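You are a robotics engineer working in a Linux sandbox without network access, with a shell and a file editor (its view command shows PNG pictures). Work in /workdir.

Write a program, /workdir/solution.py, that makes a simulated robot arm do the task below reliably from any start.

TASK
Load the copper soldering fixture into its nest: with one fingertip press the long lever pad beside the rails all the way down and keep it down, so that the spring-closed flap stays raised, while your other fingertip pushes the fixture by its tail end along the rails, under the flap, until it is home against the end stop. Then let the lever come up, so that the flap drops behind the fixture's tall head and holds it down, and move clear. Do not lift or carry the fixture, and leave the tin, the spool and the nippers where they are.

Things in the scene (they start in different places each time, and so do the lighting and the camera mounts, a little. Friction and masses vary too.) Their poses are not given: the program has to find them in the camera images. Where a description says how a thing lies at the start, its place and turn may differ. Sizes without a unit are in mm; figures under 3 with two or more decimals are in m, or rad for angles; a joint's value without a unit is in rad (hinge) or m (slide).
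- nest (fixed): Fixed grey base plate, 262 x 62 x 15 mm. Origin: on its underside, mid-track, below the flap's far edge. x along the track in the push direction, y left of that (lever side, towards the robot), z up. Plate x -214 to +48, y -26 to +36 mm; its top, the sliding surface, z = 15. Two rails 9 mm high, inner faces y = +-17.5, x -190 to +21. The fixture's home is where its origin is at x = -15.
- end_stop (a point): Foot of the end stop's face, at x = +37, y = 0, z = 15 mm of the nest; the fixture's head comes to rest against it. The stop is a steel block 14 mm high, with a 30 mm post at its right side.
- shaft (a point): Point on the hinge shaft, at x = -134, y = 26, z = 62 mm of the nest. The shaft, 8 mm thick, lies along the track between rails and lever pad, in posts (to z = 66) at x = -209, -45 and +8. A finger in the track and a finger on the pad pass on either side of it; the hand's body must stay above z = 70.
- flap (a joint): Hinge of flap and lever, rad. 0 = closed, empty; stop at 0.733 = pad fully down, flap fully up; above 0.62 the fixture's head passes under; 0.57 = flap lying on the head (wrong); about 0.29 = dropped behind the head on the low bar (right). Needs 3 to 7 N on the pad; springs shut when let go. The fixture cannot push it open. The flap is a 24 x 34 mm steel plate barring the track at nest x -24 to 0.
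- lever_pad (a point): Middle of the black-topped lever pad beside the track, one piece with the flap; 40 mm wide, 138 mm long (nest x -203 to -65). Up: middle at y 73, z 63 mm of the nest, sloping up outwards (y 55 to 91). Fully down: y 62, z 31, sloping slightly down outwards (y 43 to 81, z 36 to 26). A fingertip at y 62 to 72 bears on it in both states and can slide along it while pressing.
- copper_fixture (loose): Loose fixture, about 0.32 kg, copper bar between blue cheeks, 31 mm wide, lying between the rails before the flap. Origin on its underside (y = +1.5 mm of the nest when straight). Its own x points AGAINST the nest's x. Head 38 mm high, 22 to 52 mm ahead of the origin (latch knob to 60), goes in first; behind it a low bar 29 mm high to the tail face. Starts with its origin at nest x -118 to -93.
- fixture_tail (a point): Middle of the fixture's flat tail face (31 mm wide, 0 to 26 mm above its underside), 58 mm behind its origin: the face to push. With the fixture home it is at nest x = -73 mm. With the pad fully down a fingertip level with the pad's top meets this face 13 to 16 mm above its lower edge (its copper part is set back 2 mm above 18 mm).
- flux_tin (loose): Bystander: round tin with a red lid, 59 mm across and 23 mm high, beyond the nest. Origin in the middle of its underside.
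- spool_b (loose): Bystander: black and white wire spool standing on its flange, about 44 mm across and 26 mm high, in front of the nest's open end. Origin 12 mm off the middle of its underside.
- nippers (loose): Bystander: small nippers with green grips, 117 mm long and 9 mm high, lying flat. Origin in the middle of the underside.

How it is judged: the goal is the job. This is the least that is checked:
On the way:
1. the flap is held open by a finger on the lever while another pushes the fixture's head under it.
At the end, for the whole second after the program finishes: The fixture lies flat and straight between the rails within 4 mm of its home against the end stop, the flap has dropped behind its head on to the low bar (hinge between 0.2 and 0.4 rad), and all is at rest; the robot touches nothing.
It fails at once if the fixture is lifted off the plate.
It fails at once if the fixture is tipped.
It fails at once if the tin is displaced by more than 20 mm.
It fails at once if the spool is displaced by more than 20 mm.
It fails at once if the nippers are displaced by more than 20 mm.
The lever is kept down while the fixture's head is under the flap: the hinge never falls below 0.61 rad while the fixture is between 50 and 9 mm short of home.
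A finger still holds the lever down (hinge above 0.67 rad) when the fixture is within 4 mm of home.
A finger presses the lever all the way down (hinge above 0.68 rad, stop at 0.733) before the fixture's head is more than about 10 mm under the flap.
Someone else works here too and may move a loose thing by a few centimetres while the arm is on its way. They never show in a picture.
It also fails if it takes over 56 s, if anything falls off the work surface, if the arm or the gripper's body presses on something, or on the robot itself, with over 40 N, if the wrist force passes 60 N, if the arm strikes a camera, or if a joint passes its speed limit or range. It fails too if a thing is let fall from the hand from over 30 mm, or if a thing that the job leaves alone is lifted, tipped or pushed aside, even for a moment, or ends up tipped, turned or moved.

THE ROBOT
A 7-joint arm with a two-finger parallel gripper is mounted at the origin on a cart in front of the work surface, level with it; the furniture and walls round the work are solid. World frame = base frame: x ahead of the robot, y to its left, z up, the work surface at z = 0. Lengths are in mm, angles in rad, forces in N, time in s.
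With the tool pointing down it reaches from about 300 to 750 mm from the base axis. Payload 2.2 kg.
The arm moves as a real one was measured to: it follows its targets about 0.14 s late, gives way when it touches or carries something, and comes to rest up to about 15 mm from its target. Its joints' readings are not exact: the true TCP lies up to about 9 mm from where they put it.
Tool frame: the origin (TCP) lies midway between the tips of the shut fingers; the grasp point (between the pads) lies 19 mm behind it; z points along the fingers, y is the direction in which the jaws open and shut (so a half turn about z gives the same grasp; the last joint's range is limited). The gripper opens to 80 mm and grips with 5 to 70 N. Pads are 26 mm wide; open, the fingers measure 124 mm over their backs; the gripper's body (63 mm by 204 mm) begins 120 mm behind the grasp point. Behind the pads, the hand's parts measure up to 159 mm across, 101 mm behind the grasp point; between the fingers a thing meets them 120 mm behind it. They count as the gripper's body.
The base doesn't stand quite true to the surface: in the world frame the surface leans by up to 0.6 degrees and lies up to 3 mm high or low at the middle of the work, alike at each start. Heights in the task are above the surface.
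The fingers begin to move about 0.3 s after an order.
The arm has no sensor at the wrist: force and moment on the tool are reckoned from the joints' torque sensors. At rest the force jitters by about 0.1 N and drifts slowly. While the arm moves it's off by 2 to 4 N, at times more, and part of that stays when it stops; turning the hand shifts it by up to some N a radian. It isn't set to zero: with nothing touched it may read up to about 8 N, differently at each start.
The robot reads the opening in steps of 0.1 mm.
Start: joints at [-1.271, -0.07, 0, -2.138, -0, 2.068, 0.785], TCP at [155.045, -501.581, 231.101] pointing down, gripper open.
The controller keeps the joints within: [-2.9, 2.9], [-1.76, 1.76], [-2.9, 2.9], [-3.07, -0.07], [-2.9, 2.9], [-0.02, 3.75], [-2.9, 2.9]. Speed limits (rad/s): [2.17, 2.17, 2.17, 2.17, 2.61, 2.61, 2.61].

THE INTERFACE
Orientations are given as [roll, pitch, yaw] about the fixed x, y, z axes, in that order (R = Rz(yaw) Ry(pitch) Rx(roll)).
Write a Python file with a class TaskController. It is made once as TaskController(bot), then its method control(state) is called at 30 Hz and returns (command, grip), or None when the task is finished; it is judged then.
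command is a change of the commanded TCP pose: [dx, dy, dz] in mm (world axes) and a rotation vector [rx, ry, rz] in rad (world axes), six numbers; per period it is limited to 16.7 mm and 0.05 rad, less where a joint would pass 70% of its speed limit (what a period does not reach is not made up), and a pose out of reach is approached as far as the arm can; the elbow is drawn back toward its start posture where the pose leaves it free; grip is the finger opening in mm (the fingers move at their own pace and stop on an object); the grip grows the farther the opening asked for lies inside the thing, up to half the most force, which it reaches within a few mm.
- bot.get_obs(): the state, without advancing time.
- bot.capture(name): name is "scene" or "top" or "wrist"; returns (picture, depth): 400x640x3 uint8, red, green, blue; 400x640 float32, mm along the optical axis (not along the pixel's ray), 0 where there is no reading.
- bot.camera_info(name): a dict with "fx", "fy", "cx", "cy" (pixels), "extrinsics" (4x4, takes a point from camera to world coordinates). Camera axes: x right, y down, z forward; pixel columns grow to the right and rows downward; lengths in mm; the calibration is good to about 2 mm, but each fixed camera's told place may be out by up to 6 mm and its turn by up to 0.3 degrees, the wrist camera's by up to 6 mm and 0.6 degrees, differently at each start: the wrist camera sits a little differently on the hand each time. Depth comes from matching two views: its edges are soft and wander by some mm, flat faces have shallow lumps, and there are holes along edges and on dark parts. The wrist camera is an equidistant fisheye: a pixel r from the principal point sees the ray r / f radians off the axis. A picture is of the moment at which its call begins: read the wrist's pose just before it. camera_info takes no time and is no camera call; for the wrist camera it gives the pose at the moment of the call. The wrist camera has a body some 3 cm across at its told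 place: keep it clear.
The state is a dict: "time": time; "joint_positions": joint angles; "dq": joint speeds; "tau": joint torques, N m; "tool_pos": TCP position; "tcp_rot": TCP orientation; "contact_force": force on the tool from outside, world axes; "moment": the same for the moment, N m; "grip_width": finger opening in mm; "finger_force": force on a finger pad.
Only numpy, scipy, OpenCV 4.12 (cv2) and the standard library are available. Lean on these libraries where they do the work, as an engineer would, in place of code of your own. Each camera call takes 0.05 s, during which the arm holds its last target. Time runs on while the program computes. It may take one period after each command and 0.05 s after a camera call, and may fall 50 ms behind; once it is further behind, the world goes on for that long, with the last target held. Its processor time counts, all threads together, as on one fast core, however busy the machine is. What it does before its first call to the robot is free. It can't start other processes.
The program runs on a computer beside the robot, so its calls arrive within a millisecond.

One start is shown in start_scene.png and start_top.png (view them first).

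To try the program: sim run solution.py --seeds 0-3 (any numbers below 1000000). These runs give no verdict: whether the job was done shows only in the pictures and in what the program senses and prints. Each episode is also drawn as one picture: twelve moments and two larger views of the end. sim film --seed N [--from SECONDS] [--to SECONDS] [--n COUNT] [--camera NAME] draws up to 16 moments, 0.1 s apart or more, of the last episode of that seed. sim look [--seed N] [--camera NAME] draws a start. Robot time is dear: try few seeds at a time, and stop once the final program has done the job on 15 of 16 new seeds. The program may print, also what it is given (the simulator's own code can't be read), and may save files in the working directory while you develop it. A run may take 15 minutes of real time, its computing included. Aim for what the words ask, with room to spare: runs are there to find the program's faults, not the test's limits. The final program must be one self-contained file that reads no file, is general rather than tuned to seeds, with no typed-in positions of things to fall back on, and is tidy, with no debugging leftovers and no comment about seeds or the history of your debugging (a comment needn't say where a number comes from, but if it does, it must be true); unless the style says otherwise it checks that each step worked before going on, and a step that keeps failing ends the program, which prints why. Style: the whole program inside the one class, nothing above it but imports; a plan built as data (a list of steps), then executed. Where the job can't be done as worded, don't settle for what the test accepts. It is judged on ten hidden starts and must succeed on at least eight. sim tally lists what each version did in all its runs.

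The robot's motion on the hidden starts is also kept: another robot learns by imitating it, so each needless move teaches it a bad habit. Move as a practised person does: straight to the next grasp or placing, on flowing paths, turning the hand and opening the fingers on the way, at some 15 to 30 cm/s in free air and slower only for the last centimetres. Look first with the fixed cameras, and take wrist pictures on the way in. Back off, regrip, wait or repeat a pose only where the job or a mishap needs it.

View /workdir/start_scene.png

View /workdir/start_top.png

```bash
cd /workdir; ls -la; sim --help; sim run --help; sim look --help; sim film --help; nproc; python3 -c "import matplotlib; print(matplotlib.__version__)"
```

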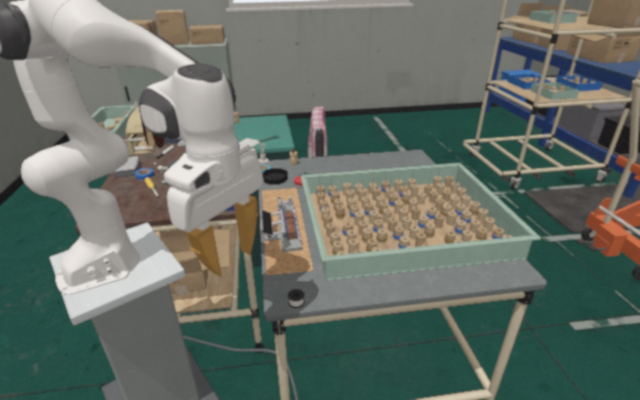

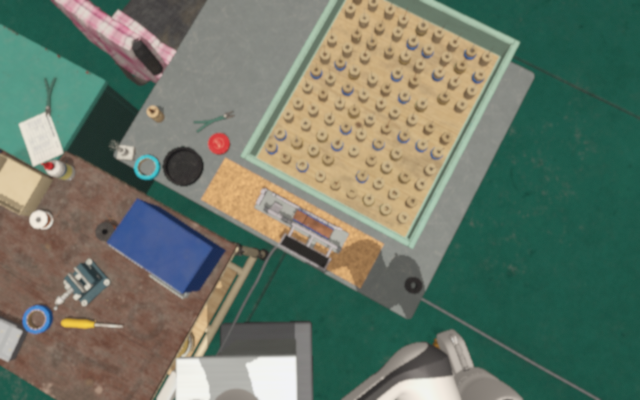

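```text
total 648
drwxr-xr-x  3 agent agent   4096 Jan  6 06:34 .
drwxr-xr-x 23 root  root    4096 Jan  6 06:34 ..
drwxr-xr-x  2 agent agent   4096 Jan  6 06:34 pics
-rw-r--r--  1 agent agent 324030 Jan  1  1970 start_scene.png
-rw-r--r--  1 agent agent 322228 Jan  1  1970 start_top.png
usage: sim [-h] {run,look,film,tally} ...

positional arguments:
  {run,look,film,tally}

options:
  -h, --help            show this help message and exit
usage: sim run [-h] [--seeds SEEDS] [--film] program

positional arguments:
  program

options:
  -h, --help     show this help message and exit
  --seeds SEEDS
  --film
usage: sim look [-h] [--seed SEED] [--camera CAMERA]

options:
  -h, --help       show this help message and exit
  --seed SEED
  --camera CAMERA
usage: sim film [-h] [--seed SEED] [--from START] [--to STOP] [--n N]
                [--camera CAMERA]

options:
  -h, --help       show this help message and exit
  --seed SEED
  --from START
  --to STOP
  --n N
  --camera CAMERA
4
Traceback (most recent call last):
  File "<string>", line 1, in <module>
    import matplotlib; print(matplotlib.__version__)
    ^^^^^^^^^^^^^^^^^
ModuleNotFoundError: No module named 'matplotlib'
```

```bash
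cd /workdir; mkdir -p data; cat > grab.py <<'E'
import numpy as np, pickle, os, time
class TaskController:
    def __init__(s,bot):
        s.bot=bot
        d={'obs':bot.get_obs()}
        for n in ['scene','top','wrist']:
            d[n+'_info']=bot.camera_info(n); d[n]=bot.capture(n)
        k=len(os.listdir('data'))
        pickle.dump(d,open(f'data/s{k}.pkl','wb'))
        np.set_printoptions(precision=3,suppress=True)
        if k==0:
            for a in d:
                if 'info' in a or a=='obs': print(a,d[a])
    def control(s,st): return None
E
sim run grab.py --seeds 0-3; ls data pics
```

```text
seed 0: ran (1.45 s)
  peaks (forces smoothed over 0.04 s; joint_speed as a share of its limit): {'wrist_N': 0.05, 'joint_speed': 0.0}
seed 1: ran (1.45 s)
  peaks (forces smoothed over 0.04 s; joint_speed as a share of its limit): {'wrist_N': 0.05, 'joint_speed': 0.0}
seed 2: ran (1.45 s)
  peaks (forces smoothed over 0.04 s; joint_speed as a share of its limit): {'wrist_N': 0.05, 'joint_speed': 0.0}
seed 3: ran (1.45 s)
  peaks (forces smoothed over 0.04 s; joint_speed as a share of its limit): {'wrist_N': 0.05, 'joint_speed': 0.0}
  printed:
    obs {'time': 0.0, 'joint_positions': array([-1.271, -0.071, -0.   , -2.138,  0.   ,  2.068,  0.785]), 'dq': array([ 0.   ,  0.001, -0.001, -0.002, -0.   , -0.001,  0.   ]), 'tau': array([ -0.572, -26.292,  -0.638,  21.858,   0.478,   2.295,   0.05 ]), 'tool_pos': array([ 155.03 , -501.518,  231.276]), 'tcp_rot': array([-3.142, -0.   , -1.271]), 'contact_force': array([0.917, 0.967, 1.981]), 'moment': array([-0.02 , -0.07 ,  0.036]), 'finger_force': 0.0, 'grip_width': 80.497}
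    scene_info {'fx': 399.94103457683747, 'fy': 399.94103457683747, 'cx': 314.6313807341766, 'cy': 201.45246655886928, 'extrinsics': array([[    0.822,    -0.282,     0.494,   -72.248],
           [   -0.569,    -0.429,     0.701, -1126.328],
           [    0.014,    -0.858,    -0.514,   739.062],
           [    0.   ,     0.   ,     0.   ,     1.   ]])}
    top_info {'fx': 498.841089025924, 'fy': 498.841089025924, 'cx': 313.4697290946216, 'cy': 197.23285671450157, 'extrinsics': array([[  -0.012,   -0.99 ,    0.137,  385.601],
           [  -1.   ,    0.014,    0.011, -240.689],
           [  -0.012,   -0.137,   -0.991, 1385.217],
           [   0.   ,    0.   ,    0.   ,    1.   ]])}
    wrist_info {'fx': 310.1298175470462, 'fy': 310.1298175470462, 'cx': 320.3621943201954, 'cy': 195.95792538751618, 'extrinsics': array([[  -0.956,   -0.284,   -0.079,  158.479],
           [  -0.295,    0.92 ,    0.259, -585.881],
           [  -0.001,    0.271,   -0.963,  416.568],
           [   0.   ,    0.   ,    0.   ,    1.   ]])}
4 run
data:
s0.pkl
s1.pkl
s2.pkl
s3.pkl

pics:
```

```bash
cd /workdir; cat > v.py <<'E'
import numpy as np, pickle, cv2
np.set_printoptions(precision=3,suppress=True)
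rows=[]
for k in range(4):
    d=pickle.load(open(f'data/s{k}.pkl','rb'))
    im,dep=d['top']; I=d['top_info']
    print(I['extrinsics'][:3,3], d['wrist_info']['extrinsics'][:3,3])
    v,u=np.mgrid[:400,:640]
    P=np.stack([(u-I['cx'])/I['fx']*dep,(v-I['cy'])/I['fy']*dep,dep],-1)@I['extrinsics'][:3,:3].T+I['extrinsics'][:3,3]
    h=cv2.applyColorMap(np.clip((P[...,2]+10)*3,0,255).astype(np.uint8),cv2.COLORMAP_JET); h[dep==0]=0
    s=np.s_[160:310,200:400]
    rows.append(np.hstack([cv2.resize(x[s],None,fx=3,fy=3,interpolation=cv2.INTER_CUBIC) for x in (im[...,::-1],h)]))
cv2.imwrite('a.png',np.vstack(rows))
cv2.imwrite('b.png',d['wrist'][0][...,::-1])
E
python3 v.py
```

View /workdir/a.png

View /workdir/b.png

```text
[ 385.601 -240.689 1385.217] [ 158.479 -585.881  416.568]
[ 370.381 -240.304 1390.392] [ 158.483 -585.874  416.576]
[ 383.941 -232.549 1361.505] [ 158.478 -585.885  416.57 ]
[ 384.191 -221.895 1366.072] [ 158.477 -585.885  416.562]
```

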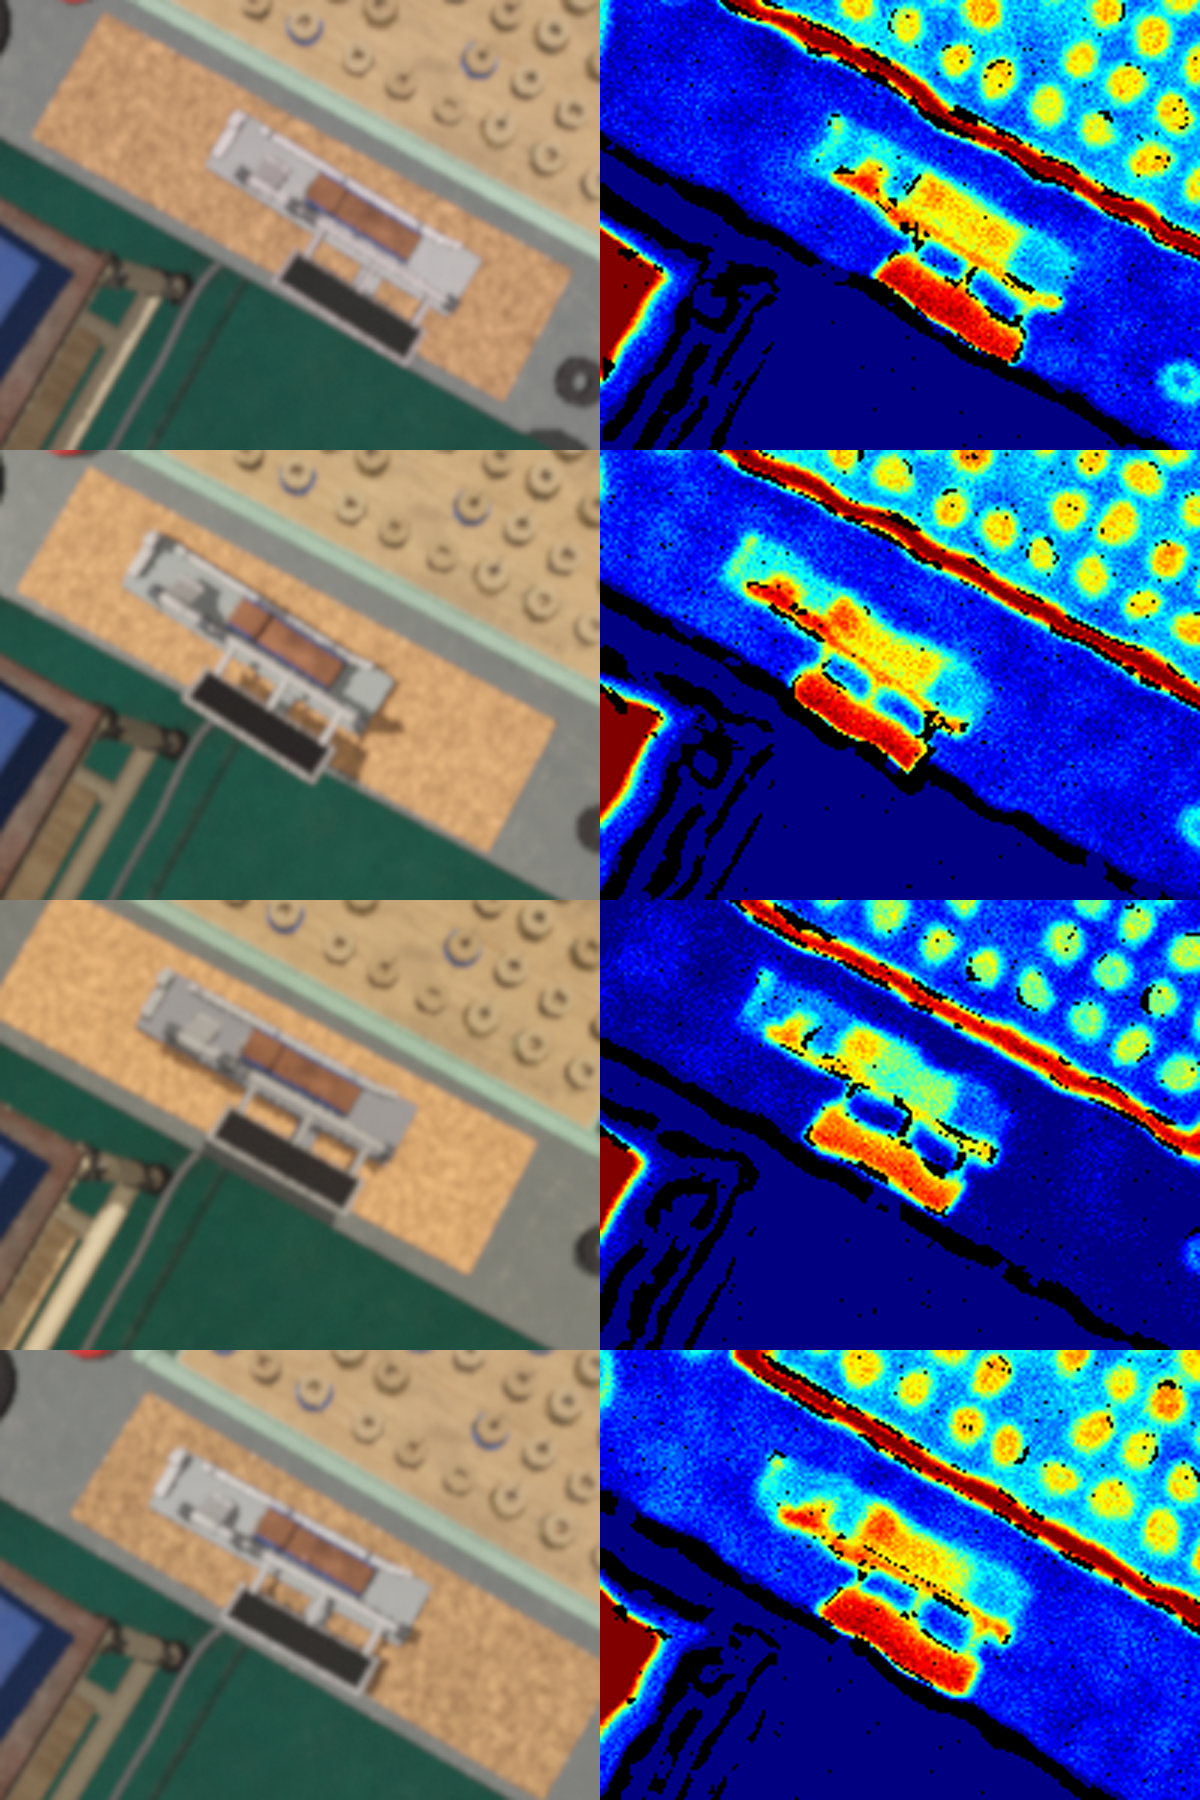

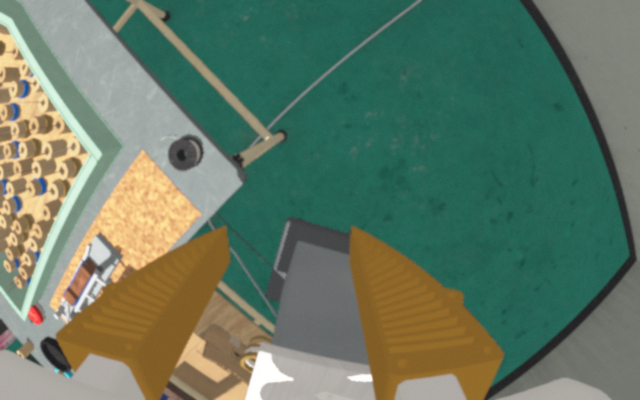

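```bash
cd /workdir; cat > exp1.py <<'E'
import numpy as np, pickle, os, cv2
from scipy.spatial.transform import Rotation as Rot
class TaskController:
    def __init__(s,bot):
        s.bot=bot; s.log=[]; s.pics=[]
        s.g=s.run()
    def find(s):
        im,dep=s.bot.capture('top'); I=s.bot.camera_info('top'); E=I['extrinsics']
        s.top=(im,dep,I)
        v,u=np.mgrid[:400,:640]
        D=np.stack([(u-I['cx'])/I['fx'],(v-I['cy'])/I['fy'],np.ones(u.shape)],-1)@E[:3,:3].T
        z=E[2,3]+D[...,2]*dep
        f=im.astype(int)
        m=(f.max(2)<85)&(f.max(2)-f.min(2)<18)&((dep==0)|((z>30)&(z<100)))
        m=cv2.morphologyEx(m.astype(np.uint8),cv2.MORPH_OPEN,np.ones((3,3)))
        n,L=cv2.connectedComponents(m); best=None
        for i in range(1,n):
            k=L==i
            if k.sum()<150: continue
            P=E[:3,3]+D[k]*((66-E[2,3])/D[k][:,2:])
            w,V=np.linalg.eigh(np.cov(P[:,:2].T)); sz=np.sqrt(12*w)
            c=abs(sz[1]-130)+2*abs(sz[0]-28)
            if best is None or c<best[0]: best=(c,P.mean(0),V[:,1],sz)
        c,p,ex,sz=best
        if np.array([-ex[1],ex[0]])@p[:2]>0: ex=-ex
        yaw=np.arctan2(ex[1],ex[0]); R=Rot.from_euler('z',yaw).as_matrix()
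        print('pad',p,sz,np.degrees(yaw))
        return p-R@[-134,73,63],R,yaw
    def move(s,p,R,T,grip,snap=()):
        p0,R0=s.p.copy(),s.R; rv=(R*R0.inv()).as_rotvec(); n=int(T*30)
        for i in range(1,n+1):
            t=i/n; a=t**3*(10-15*t+6*t*t)
            pn=p0+a*(p-p0); Rn=Rot.from_rotvec(a*rv)*R0
            c=np.r_[pn-s.p,(Rn*s.R.inv()).as_rotvec()]; s.p,s.R=pn,Rn
            if any(i==int(x*n) for x in snap):
                o=s.bot.get_obs(); I=s.bot.camera_info('wrist'); s.pics.append((o,I,*s.bot.capture('wrist')))
            yield c,grip
    def run(s):
        o,R,yaw=s.find(); st=s.st
        s.p=st['tool_pos'].copy(); s.R=Rot.from_euler('xyz',st['tcp_rot'])
        A=Rot.from_euler('xyz',[np.pi,0,yaw-np.pi]); B=Rot.from_euler('xyz',[np.pi,0,yaw])
        yield from s.move(o+R@[-190,34,130],A,2.2,62,(.6,.75,.9))
        yield from s.move(s.p,A,1,62,(.9,))
        yield from s.move(o+R@[-190,34,90],A,1,62)
        yield from s.move(s.p,A,1,62,(.9,))
        M=Rot.from_euler('xyz',[np.pi,0,yaw-np.pi/2])
        yield from s.move(o+R@[-190,34,130],M,2.2,62)
        yield from s.move(o+R@[-190,34,130],B,2.2,62)
        yield from s.move(s.p,B,1,62,(.9,))
        yield from s.move(o+R@[-190,34,90],B,1,62)
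        yield from s.move(s.p,B,1,62,(.9,))
        pickle.dump(dict(log=s.log,pics=s.pics,o=o,R=R,top=s.top),open(f'data/e{len([f for f in os.listdir("data") if f[0]=="e"])}.pkl','wb'))
    def control(s,st):
        s.st=st; r=next(s.g,None)
        s.log.append((st,s.p.copy(),s.R.as_rotvec()))
        return r
E
sim run exp1.py --seeds 0
cat > v.py <<'E'
import numpy as np, pickle, cv2
from scipy.spatial.transform import Rotation as Rot
np.set_printoptions(precision=2,suppress=True,linewidth=200)
d=pickle.load(open('data/e0.pkl','rb'))
for st,p,r in d['log'][::6]:
    print('%.2f'%st['time'],(p-d['o'])@d['R'],(st['tool_pos']-p)@d['R'],np.degrees((Rot.from_euler('xyz',st['tcp_rot'])*Rot.from_rotvec(r).inv()).as_rotvec()),st['contact_force']@d['R'],st['grip_width'],'%.2f'%st['joint_positions'][6])
ims=[p[2][...,::-1] for p in d['pics']]; ims.append(ims[0]*0)
cv2.imwrite('a.png',np.vstack([np.hstack(ims[i:i+2]) for i in range(0,8,2)]))
E
python3 v.py
```

View /workdir/a.png

```text
seed 0: ran (14.35 s, 0.05 s of it while the program computed)
  peaks (forces smoothed over 0.04 s; joint_speed as a share of its limit): {'wrist_N': 1.5, 'joint_speed': 0.51}
  printed:
    pad [ 434.01957743 -178.50962317   66.        ] [ 24.2053573  122.53080239] 61.08992838992088
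seed 0 drawn, picture: /workdir/pics/film_5_0.png
1 run
0.00 [-551.62  161.07  228.27] [-0.01  0.    0.  ] [-0.  0.  0.] [ 1.64 -0.91 -1.54] 80.497 0.79
0.30 [-547.97  159.79  227.28] [-3.66  1.28  0.99] [-0.   -0.    0.47] [ 1.28 -0.9  -1.55] 80.497 0.78
0.50 [-531.51  154.    222.81] [-17.05   6.13   3.88] [0.18 0.07 2.34] [ 0.23 -0.59 -2.58] 74.336 0.79
0.70 [-498.32  142.34  213.79] [-33.84   9.72   5.34] [0.69 0.32 4.27] [ 0.45  0.29 -2.47] 62.418 0.87
0.90 [-449.84  125.3   200.61] [-48.    10.28   6.04] [0.87 0.65 6.1 ] [ 1.8  -1.18 -2.56] 62.014 1.02
1.10 [-391.31  104.74  184.71] [-54.28  10.66   8.35] [0.82 0.76 7.38] [ 1.67 -2.   -2.52] 62.014 1.23
1.30 [-330.12   83.24  168.08] [-53.13  11.09   9.69] [0.63 0.76 7.85] [ 1.71 -2.24 -1.69] 62.014 1.48
1.55 [-274.19   63.58  152.88] [-39.37  11.83   9.42] [0.13 0.85 6.89] [ 2.13 -4.24 -3.27] 62.014 1.76
1.75 [-230.38   48.19  140.97] [-37.98  14.81  13.53] [-0.39  0.57  5.88] [ 1.99 -4.64 -3.73] 62.014 1.98
2.00 [-202.84   38.51  133.49] [-19.49  13.8    7.41] [-0.12  0.16  3.81] [ 1.42 -4.91 -4.14] 62.014 2.17
2.25 [-191.4    34.49  130.38] [-3.84 10.92  1.71] [ 0.42 -0.09  1.68] [ 0.73 -5.67 -1.95] 62.014 2.28
2.45 [-190.   34.  130.] [1.98 8.27 0.22] [ 0.58 -0.11  0.86] [ 1.21 -6.36 -2.58] 62.014 2.32
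2.65 [-190.   34.  130.] [2.06 7.36 0.1 ] [ 0.63 -0.15  0.6 ] [ 1.15 -7.9  -2.93] 62.014 2.32
2.85 [-190.   34.  130.] [1.51 7.28 0.22] [ 0.64 -0.18  0.53] [ 0.62 -7.31 -3.  ] 62.014 2.32
3.05 [-190.   34.  130.] [1.71 7.25 0.28] [ 0.66 -0.19  0.54] [ 1.54 -7.9  -3.16] 62.014 2.32
3.25 [-190.   34.  130.] [1.84 7.25 0.29] [ 0.67 -0.2   0.54] [ 1.29 -8.21 -3.  ] 62.014 2.32
3.50 [-190.     34.    129.99] [1.92 7.27 0.24] [ 0.69 -0.21  0.55] [ 1.23 -7.39 -2.75] 62.014 2.32
3.70 [-190.     34.    126.53] [1.89 7.3  3.5 ] [ 0.71 -0.2   0.54] [ 1.23 -7.15 -3.04] 62.014 2.32
3.90 [-190.     34.    114.94] [ 1.91  6.05 12.09] [ 0.67 -0.26  0.54] [ 0.77 -6.84 -1.78] 62.014 2.32
4.10 [-190.     34.    100.46] [ 1.98  3.29 16.16] [ 0.69 -0.3   0.53] [ 1.14 -6.7  -1.97] 62.014 2.33
4.30 [-190.     34.     91.42] [ 2.07  1.42 10.25] [ 0.83 -0.21  0.52] [ 1.59 -7.75 -4.26] 62.014 2.33
4.50 [-190.   34.   90.] [2.25 1.15 1.81] [ 1.   -0.07  0.52] [ 0.68 -7.62 -1.26] 62.014 2.33
4.70 [-190.   34.   90.] [2.3  1.06 0.42] [ 1.   -0.04  0.53] [ 0.76 -6.33 -1.03] 62.014 2.33
4.90 [-190.   34.   90.] [2.28 0.99 0.39] [ 0.96 -0.03  0.55] [ 0.64 -6.39 -1.51] 62.014 2.33
5.10 [-190.   34.   90.] [2.12 0.98 0.34] [ 0.92 -0.01  0.55] [ 0.45 -6.27 -1.57] 62.014 2.33
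5.30 [-190.   34.   90.] [1.97 0.99 0.3 ] [0.89 0.01 0.55] [ 0.28 -6.34 -1.48] 62.014 2.33
5.55 [-190.   34.   90.] [1.87 0.99 0.25] [0.86 0.03 0.55] [ 0.23 -6.46 -1.46] 62.014 2.33
5.75 [-190.    34.    90.4] [ 1.79  0.99 -0.17] [ 0.83  0.06 -0.35] [ 0.11 -6.64 -1.61] 62.014 2.33
5.95 [-190.     34.     92.22] [ 2.71  1.   -2.02] [ 0.79  0.11 -3.98] [ 0.43 -7.51 -2.66] 62.014 2.33
6.15 [-190.    34.    95.9] [ 3.54  1.01 -5.71] [ 0.77  0.14 -7.82] [ 2.59 -6.39 -2.04] 62.014 2.25
6.35 [-190.     34.    101.26] [  2.98   0.98 -11.05] [  0.76   0.17 -11.14] [ 2.54 -5.24 -1.89] 62.014 2.10
6.55 [-190.     34.    107.73] [  2.48  -0.83 -15.2 ] [  0.64  -0.06 -13.37] [ 1.87 -1.79 -2.66] 62.014 1.88
6.75 [-190.    34.   114.5] [  2.01  -1.76 -15.72] [  0.53  -0.15 -14.04] [ 1.81  0.28 -2.5 ] 62.014 1.63
6.95 [-190.     34.    120.69] [  1.57  -1.92 -14.45] [  0.43  -0.16 -13.04] [-0.51  1.98 -2.16] 62.014 1.37
7.15 [-190.     34.    125.53] [  1.35  -1.89 -13.  ] [  0.36  -0.16 -10.55] [-1.42  2.91 -1.59] 62.014 1.14
7.35 [-190.     34.    128.58] [  1.32  -1.88 -11.46] [ 0.3  -0.15 -7.14] [-1.88  3.77 -2.75] 62.014 0.96
7.55 [-190.     34.    129.85] [  1.45  -1.89 -10.  ] [ 0.26 -0.16 -3.7 ] [-0.32  4.83 -2.71] 62.014 0.85
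7.75 [-190.   34.  130.] [ 1.67 -1.87 -9.18] [ 0.25 -0.16 -1.48] [-0.84  4.32 -3.82] 62.014 0.80
7.95 [-190.   34.  130.] [ 1.87 -1.82 -9.16] [ 0.25 -0.15 -1.76] [-1.3   4.38 -3.18] 62.014 0.79
8.15 [-190.   34.  130.] [ 1.91 -1.8  -9.17] [ 0.25 -0.14 -4.26] [-1.91  4.73 -2.44] 62.014 0.77
8.35 [-190.   34.  130.] [ 1.76 -1.8  -9.18] [ 0.25 -0.13 -7.74] [-4.52  4.84 -2.4 ] 62.014 0.68
8.55 [-190.   34.  130.] [ 1.49 -1.79 -9.18] [  0.25  -0.12 -11.02] [-3.71  6.93 -2.42] 62.014 0.53
8.75 [-190.   34.  130.] [ 1.23 -1.79 -9.18] [  0.25  -0.11 -13.26] [-5.17  5.83 -3.61] 62.014 0.31
8.95 [-190.   34.  130.] [ 1.03 -1.79 -9.18] [  0.24  -0.11 -13.97] [-11.03   6.55  -2.5 ] 62.014 0.06
9.15 [-190.   34.  130.] [ 0.95 -1.78 -9.19] [  0.24  -0.11 -13.  ] [-9.34  5.15 -2.28] 62.014 -0.20
9.35 [-190.   34.  130.] [ 0.97 -1.79 -9.19] [  0.24  -0.11 -10.53] [-11.14   2.15  -3.88] 62.014 -0.44
9.55 [-190.   34.  130.] [ 1.1  -1.79 -9.19] [ 0.23 -0.12 -7.14] [-14.17   3.4   -2.75] 62.014 -0.61
9.75 [-190.   34.  130.] [ 1.32 -1.79 -9.19] [ 0.22 -0.12 -3.7 ] [-15.36   1.08  -3.06] 62.014 -0.72
9.95 [-190.   34.  130.] [ 1.58 -1.79 -9.19] [ 0.22 -0.13 -1.48] [-15.6    0.89  -0.71] 62.014 -0.77
10.15 [-190.   34.  130.] [ 1.79 -1.79 -9.19] [ 0.22 -0.13 -0.96] [-14.57   1.33  -1.13] 62.014 -0.78
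10.35 [-190.   34.  130.] [ 1.85 -1.79 -9.19] [ 0.22 -0.13 -0.89] [-15.16   1.07  -1.44] 62.014 -0.78
10.55 [-190.   34.  130.] [ 1.83 -1.79 -9.2 ] [ 0.22 -0.13 -0.88] [-14.91   1.27  -1.47] 62.014 -0.78
10.75 [-190.   34.  130.] [ 1.82 -1.79 -9.19] [ 0.21 -0.12 -0.88] [-14.92   1.22  -1.37] 62.014 -0.78
11.00 [-190.     34.    129.99] [ 1.82 -1.79 -9.18] [ 0.21 -0.12 -0.88] [-14.82   1.13  -1.45] 62.014 -0.78
11.20 [-190.     34.    126.53] [ 1.81 -1.79 -5.73] [ 0.21 -0.12 -0.88] [-14.98   1.24  -1.53] 62.014 -0.78
11.40 [-190.     34.    114.94] [ 1.78 -1.76  5.84] [ 0.21 -0.12 -0.88] [-15.12   1.32  -1.43] 62.014 -0.78
11.60 [-190.     34.    100.46] [ 1.77  0.04 15.65] [ 0.29  0.01 -0.89] [-14.54   2.09  -0.42] 62.014 -0.78
11.80 [-190.     34.     91.42] [ 1.91  1.12 10.74] [ 0.36  0.07 -0.89] [-13.     0.55  -2.85] 62.014 -0.78
12.00 [-190.   34.   90.] [1.99 1.28 1.68] [ 0.49  0.25 -0.9 ] [-14.84   0.73  -3.37] 62.014 -0.78
12.20 [-190.   34.   90.] [ 1.98  1.19 -0.01] [ 0.5   0.28 -0.9 ] [-14.41   1.23  -2.77] 62.014 -0.78
12.40 [-190.   34.   90.] [2.02 1.12 0.01] [ 0.49  0.27 -0.9 ] [-14.36   1.83  -2.34] 62.014 -0.78
12.60 [-190.   34.   90.] [2.   1.11 0.01] [ 0.49  0.27 -0.9 ] [-14.17   1.66  -2.31] 62.014 -0.78
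12.80 [-190.   34.   90.] [1.98 1.11 0.02] [ 0.49  0.27 -0.9 ] [-13.97   1.62  -2.4 ] 62.014 -0.78
```

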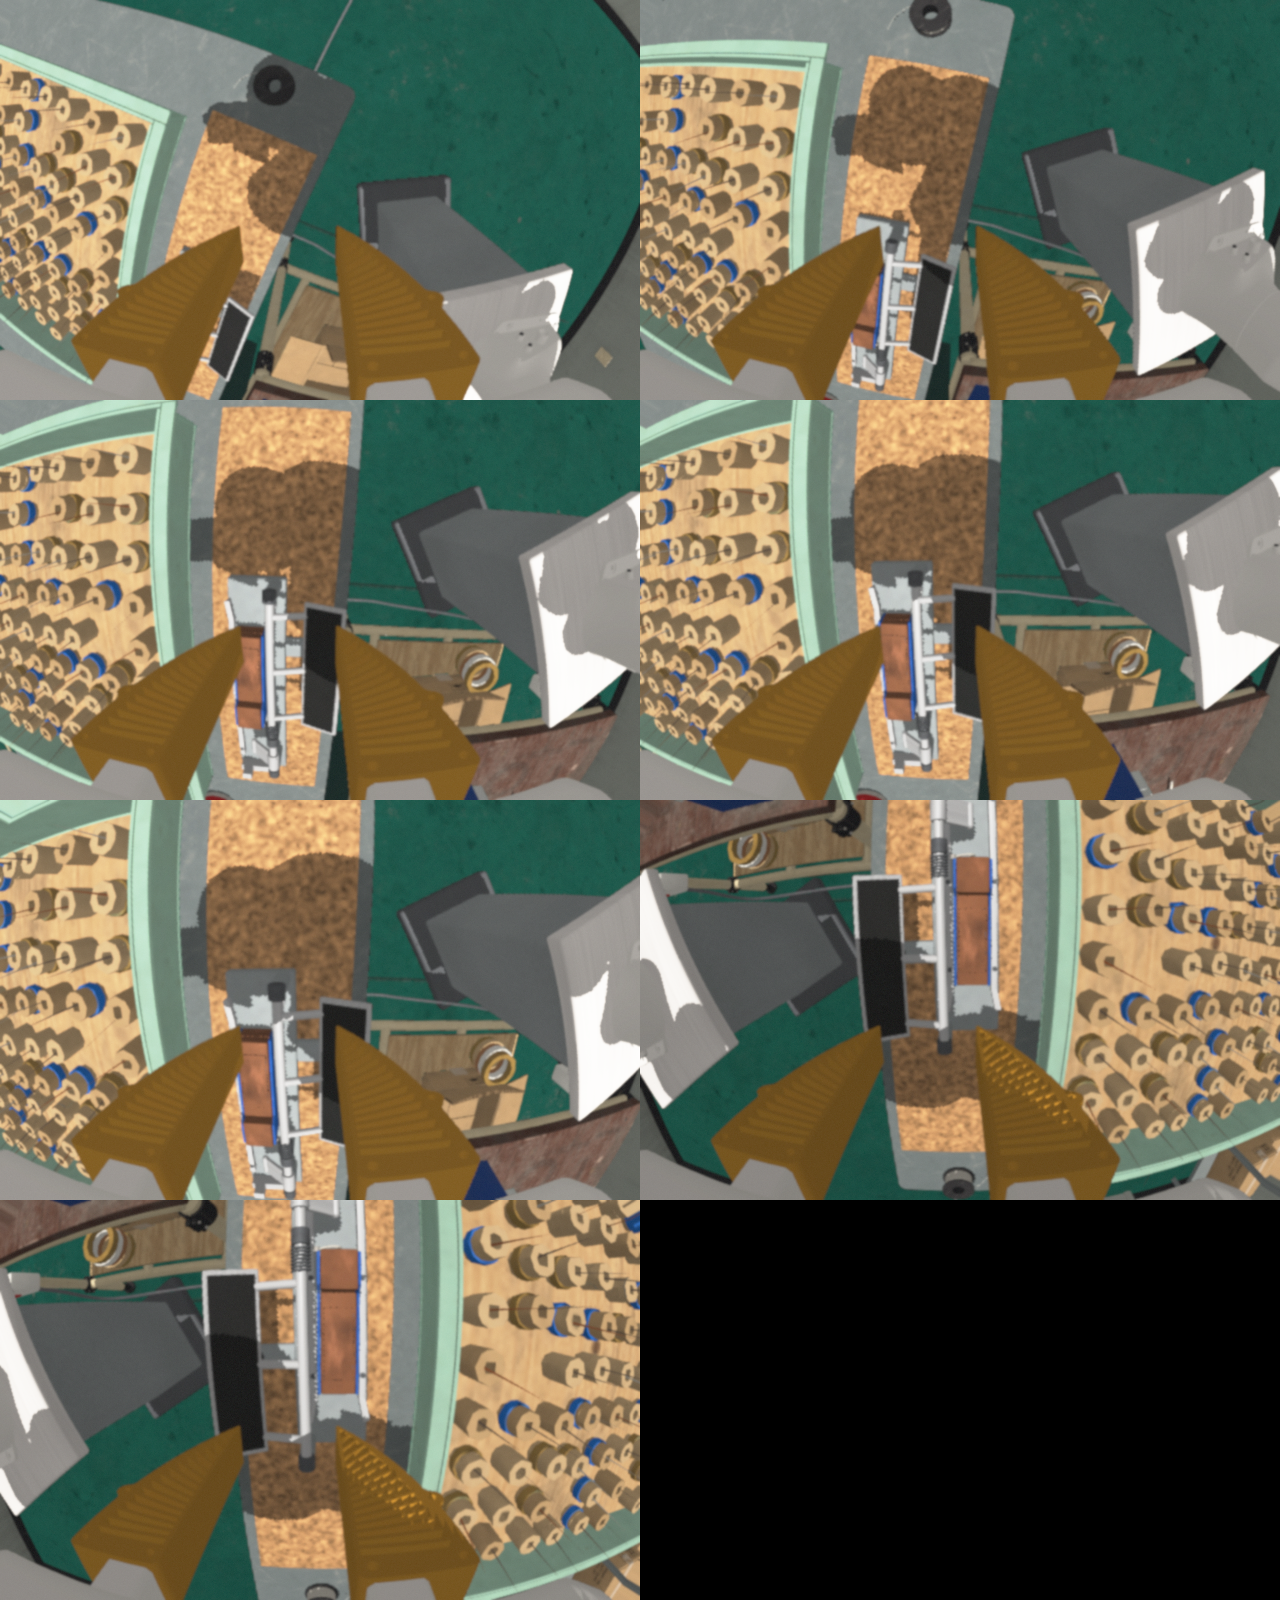

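```bash
cd /workdir; cat > u.py <<'E'
import numpy as np, pickle, cv2
from scipy.spatial.transform import Rotation as Rot
np.set_printoptions(precision=2,suppress=True,linewidth=200)
def rays(I):
    v,u=np.mgrid[:400,:640]; a=(u-I['cx'])/I['fx']; b=(v-I['cy'])/I['fy']; t=np.hypot(a,b)+1e-9
    return np.stack([a*np.sin(t)/t,b*np.sin(t)/t,np.cos(t)],-1)
def cloud(I,dep):
    r=rays(I); return (r*(dep/r[...,2])[...,None])@I['extrinsics'][:3,:3].T+I['extrinsics'][:3,3]
def proj(I,P):
    E=I['extrinsics']; c=(P-E[:3,3])@E[:3,:3]; h=np.hypot(c[...,0],c[...,1]); t=np.arctan2(h,c[...,2])
    return np.stack([I['cx']+I['fx']*t*c[...,0]/h,I['cy']+I['fy']*t*c[...,1]/h],-1)
def scat(A,col,lo,hi,s,order=None):
    W,H=((np.array(hi)-lo)*s).astype(int); im=np.full((H,W,3),255,np.uint8)
    for g in range(-300,300,10):
        c=(200,200,200) if g%50 else (120,120,120)
        cv2.line(im,(int((g-lo[0])*s),0),(int((g-lo[0])*s),H),c); cv2.line(im,(0,int((hi[1]-g)*s)),(W,int((hi[1]-g)*s)),c)
    for i in (order if order is not None else range(len(A))):
        cv2.circle(im,(int((A[i,0]-lo[0])*s),int((hi[1]-A[i,1])*s)),1,tuple(int(x) for x in col[i][::-1]),-1)
    return im
E
cat > v.py <<'E'
from u import *
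d=pickle.load(open('data/e0.pkl','rb'))
rows=[]
for k in (1,3,4,6):
    o,I,im,dep=d['pics'][k]
    P=(cloud(I,dep)-d['o'])@d['R']
    m=(dep>0)&(P[...,2]<85)&(P[...,2]>-15)&(P[...,1]>-40)&(P[...,1]<110)&(P[...,0]>-240)&(P[...,0]<60)
    A=P[m];c=im[m]
    rows.append(np.hstack([scat(A[:,:2],c,(-240,-40),(60,110),2.4,np.argsort(A[:,2])),scat(A[:,1:],c,(-40,-15),(110,85),3.6)]))
cv2.imwrite('a.png',np.vstack(rows))
o,I,im,dep=d['pics'][4]
Rt=Rot.from_euler('xyz',o['tcp_rot']).as_matrix()
print('cam in tool',(I['extrinsics'][:3,3]-o['tool_pos'])@Rt, Rt.T@I['extrinsics'][:3,:3])
P=(cloud(I,dep)-o['tool_pos'])@Rt
m=(dep>0)&(P[...,2]<15)&(abs(P[...,1])<80)&(abs(P[...,0])<40)
print(m.sum())
h=cv2.applyColorMap(np.clip((dep-50),0,255).astype(np.uint8),cv2.COLORMAP_JET); h[dep==0]=0
big=cv2.resize(im[160:400,180:420,::-1],None,fx=4,fy=4,interpolation=cv2.INTER_CUBIC)
for s in(-1,1):
    q=proj(I,o['tool_pos']+Rt@[0,s*o['grip_width']/2,0]); cv2.circle(big,tuple(((q-[180,160]+.5)*4).astype(int)),3,(0,0,255),-1)
cv2.imwrite('b.png',np.hstack([big,cv2.resize(h[160:400,180:420],None,fx=4,fy=4,interpolation=0)]))
A=P[m]*[1,1,-1]
cv2.imwrite('c.png',np.hstack([scat(A[:,[1,2]],im[m],(-80,-20),(80,110),5),scat(A[:,[0,2]],im[m],(-40,-20),(40,110),5)]))
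E
python3 v.py
```

View /workdir/a.png

View /workdir/b.png

View /workdir/c.png

View /workdir/pics/film_5_0.png

```text
cam in tool [  81.67   21.62 -185.26] [[-0.   -0.96 -0.27]
 [ 1.   -0.   -0.  ]
 [ 0.   -0.27  0.96]]
34654
```

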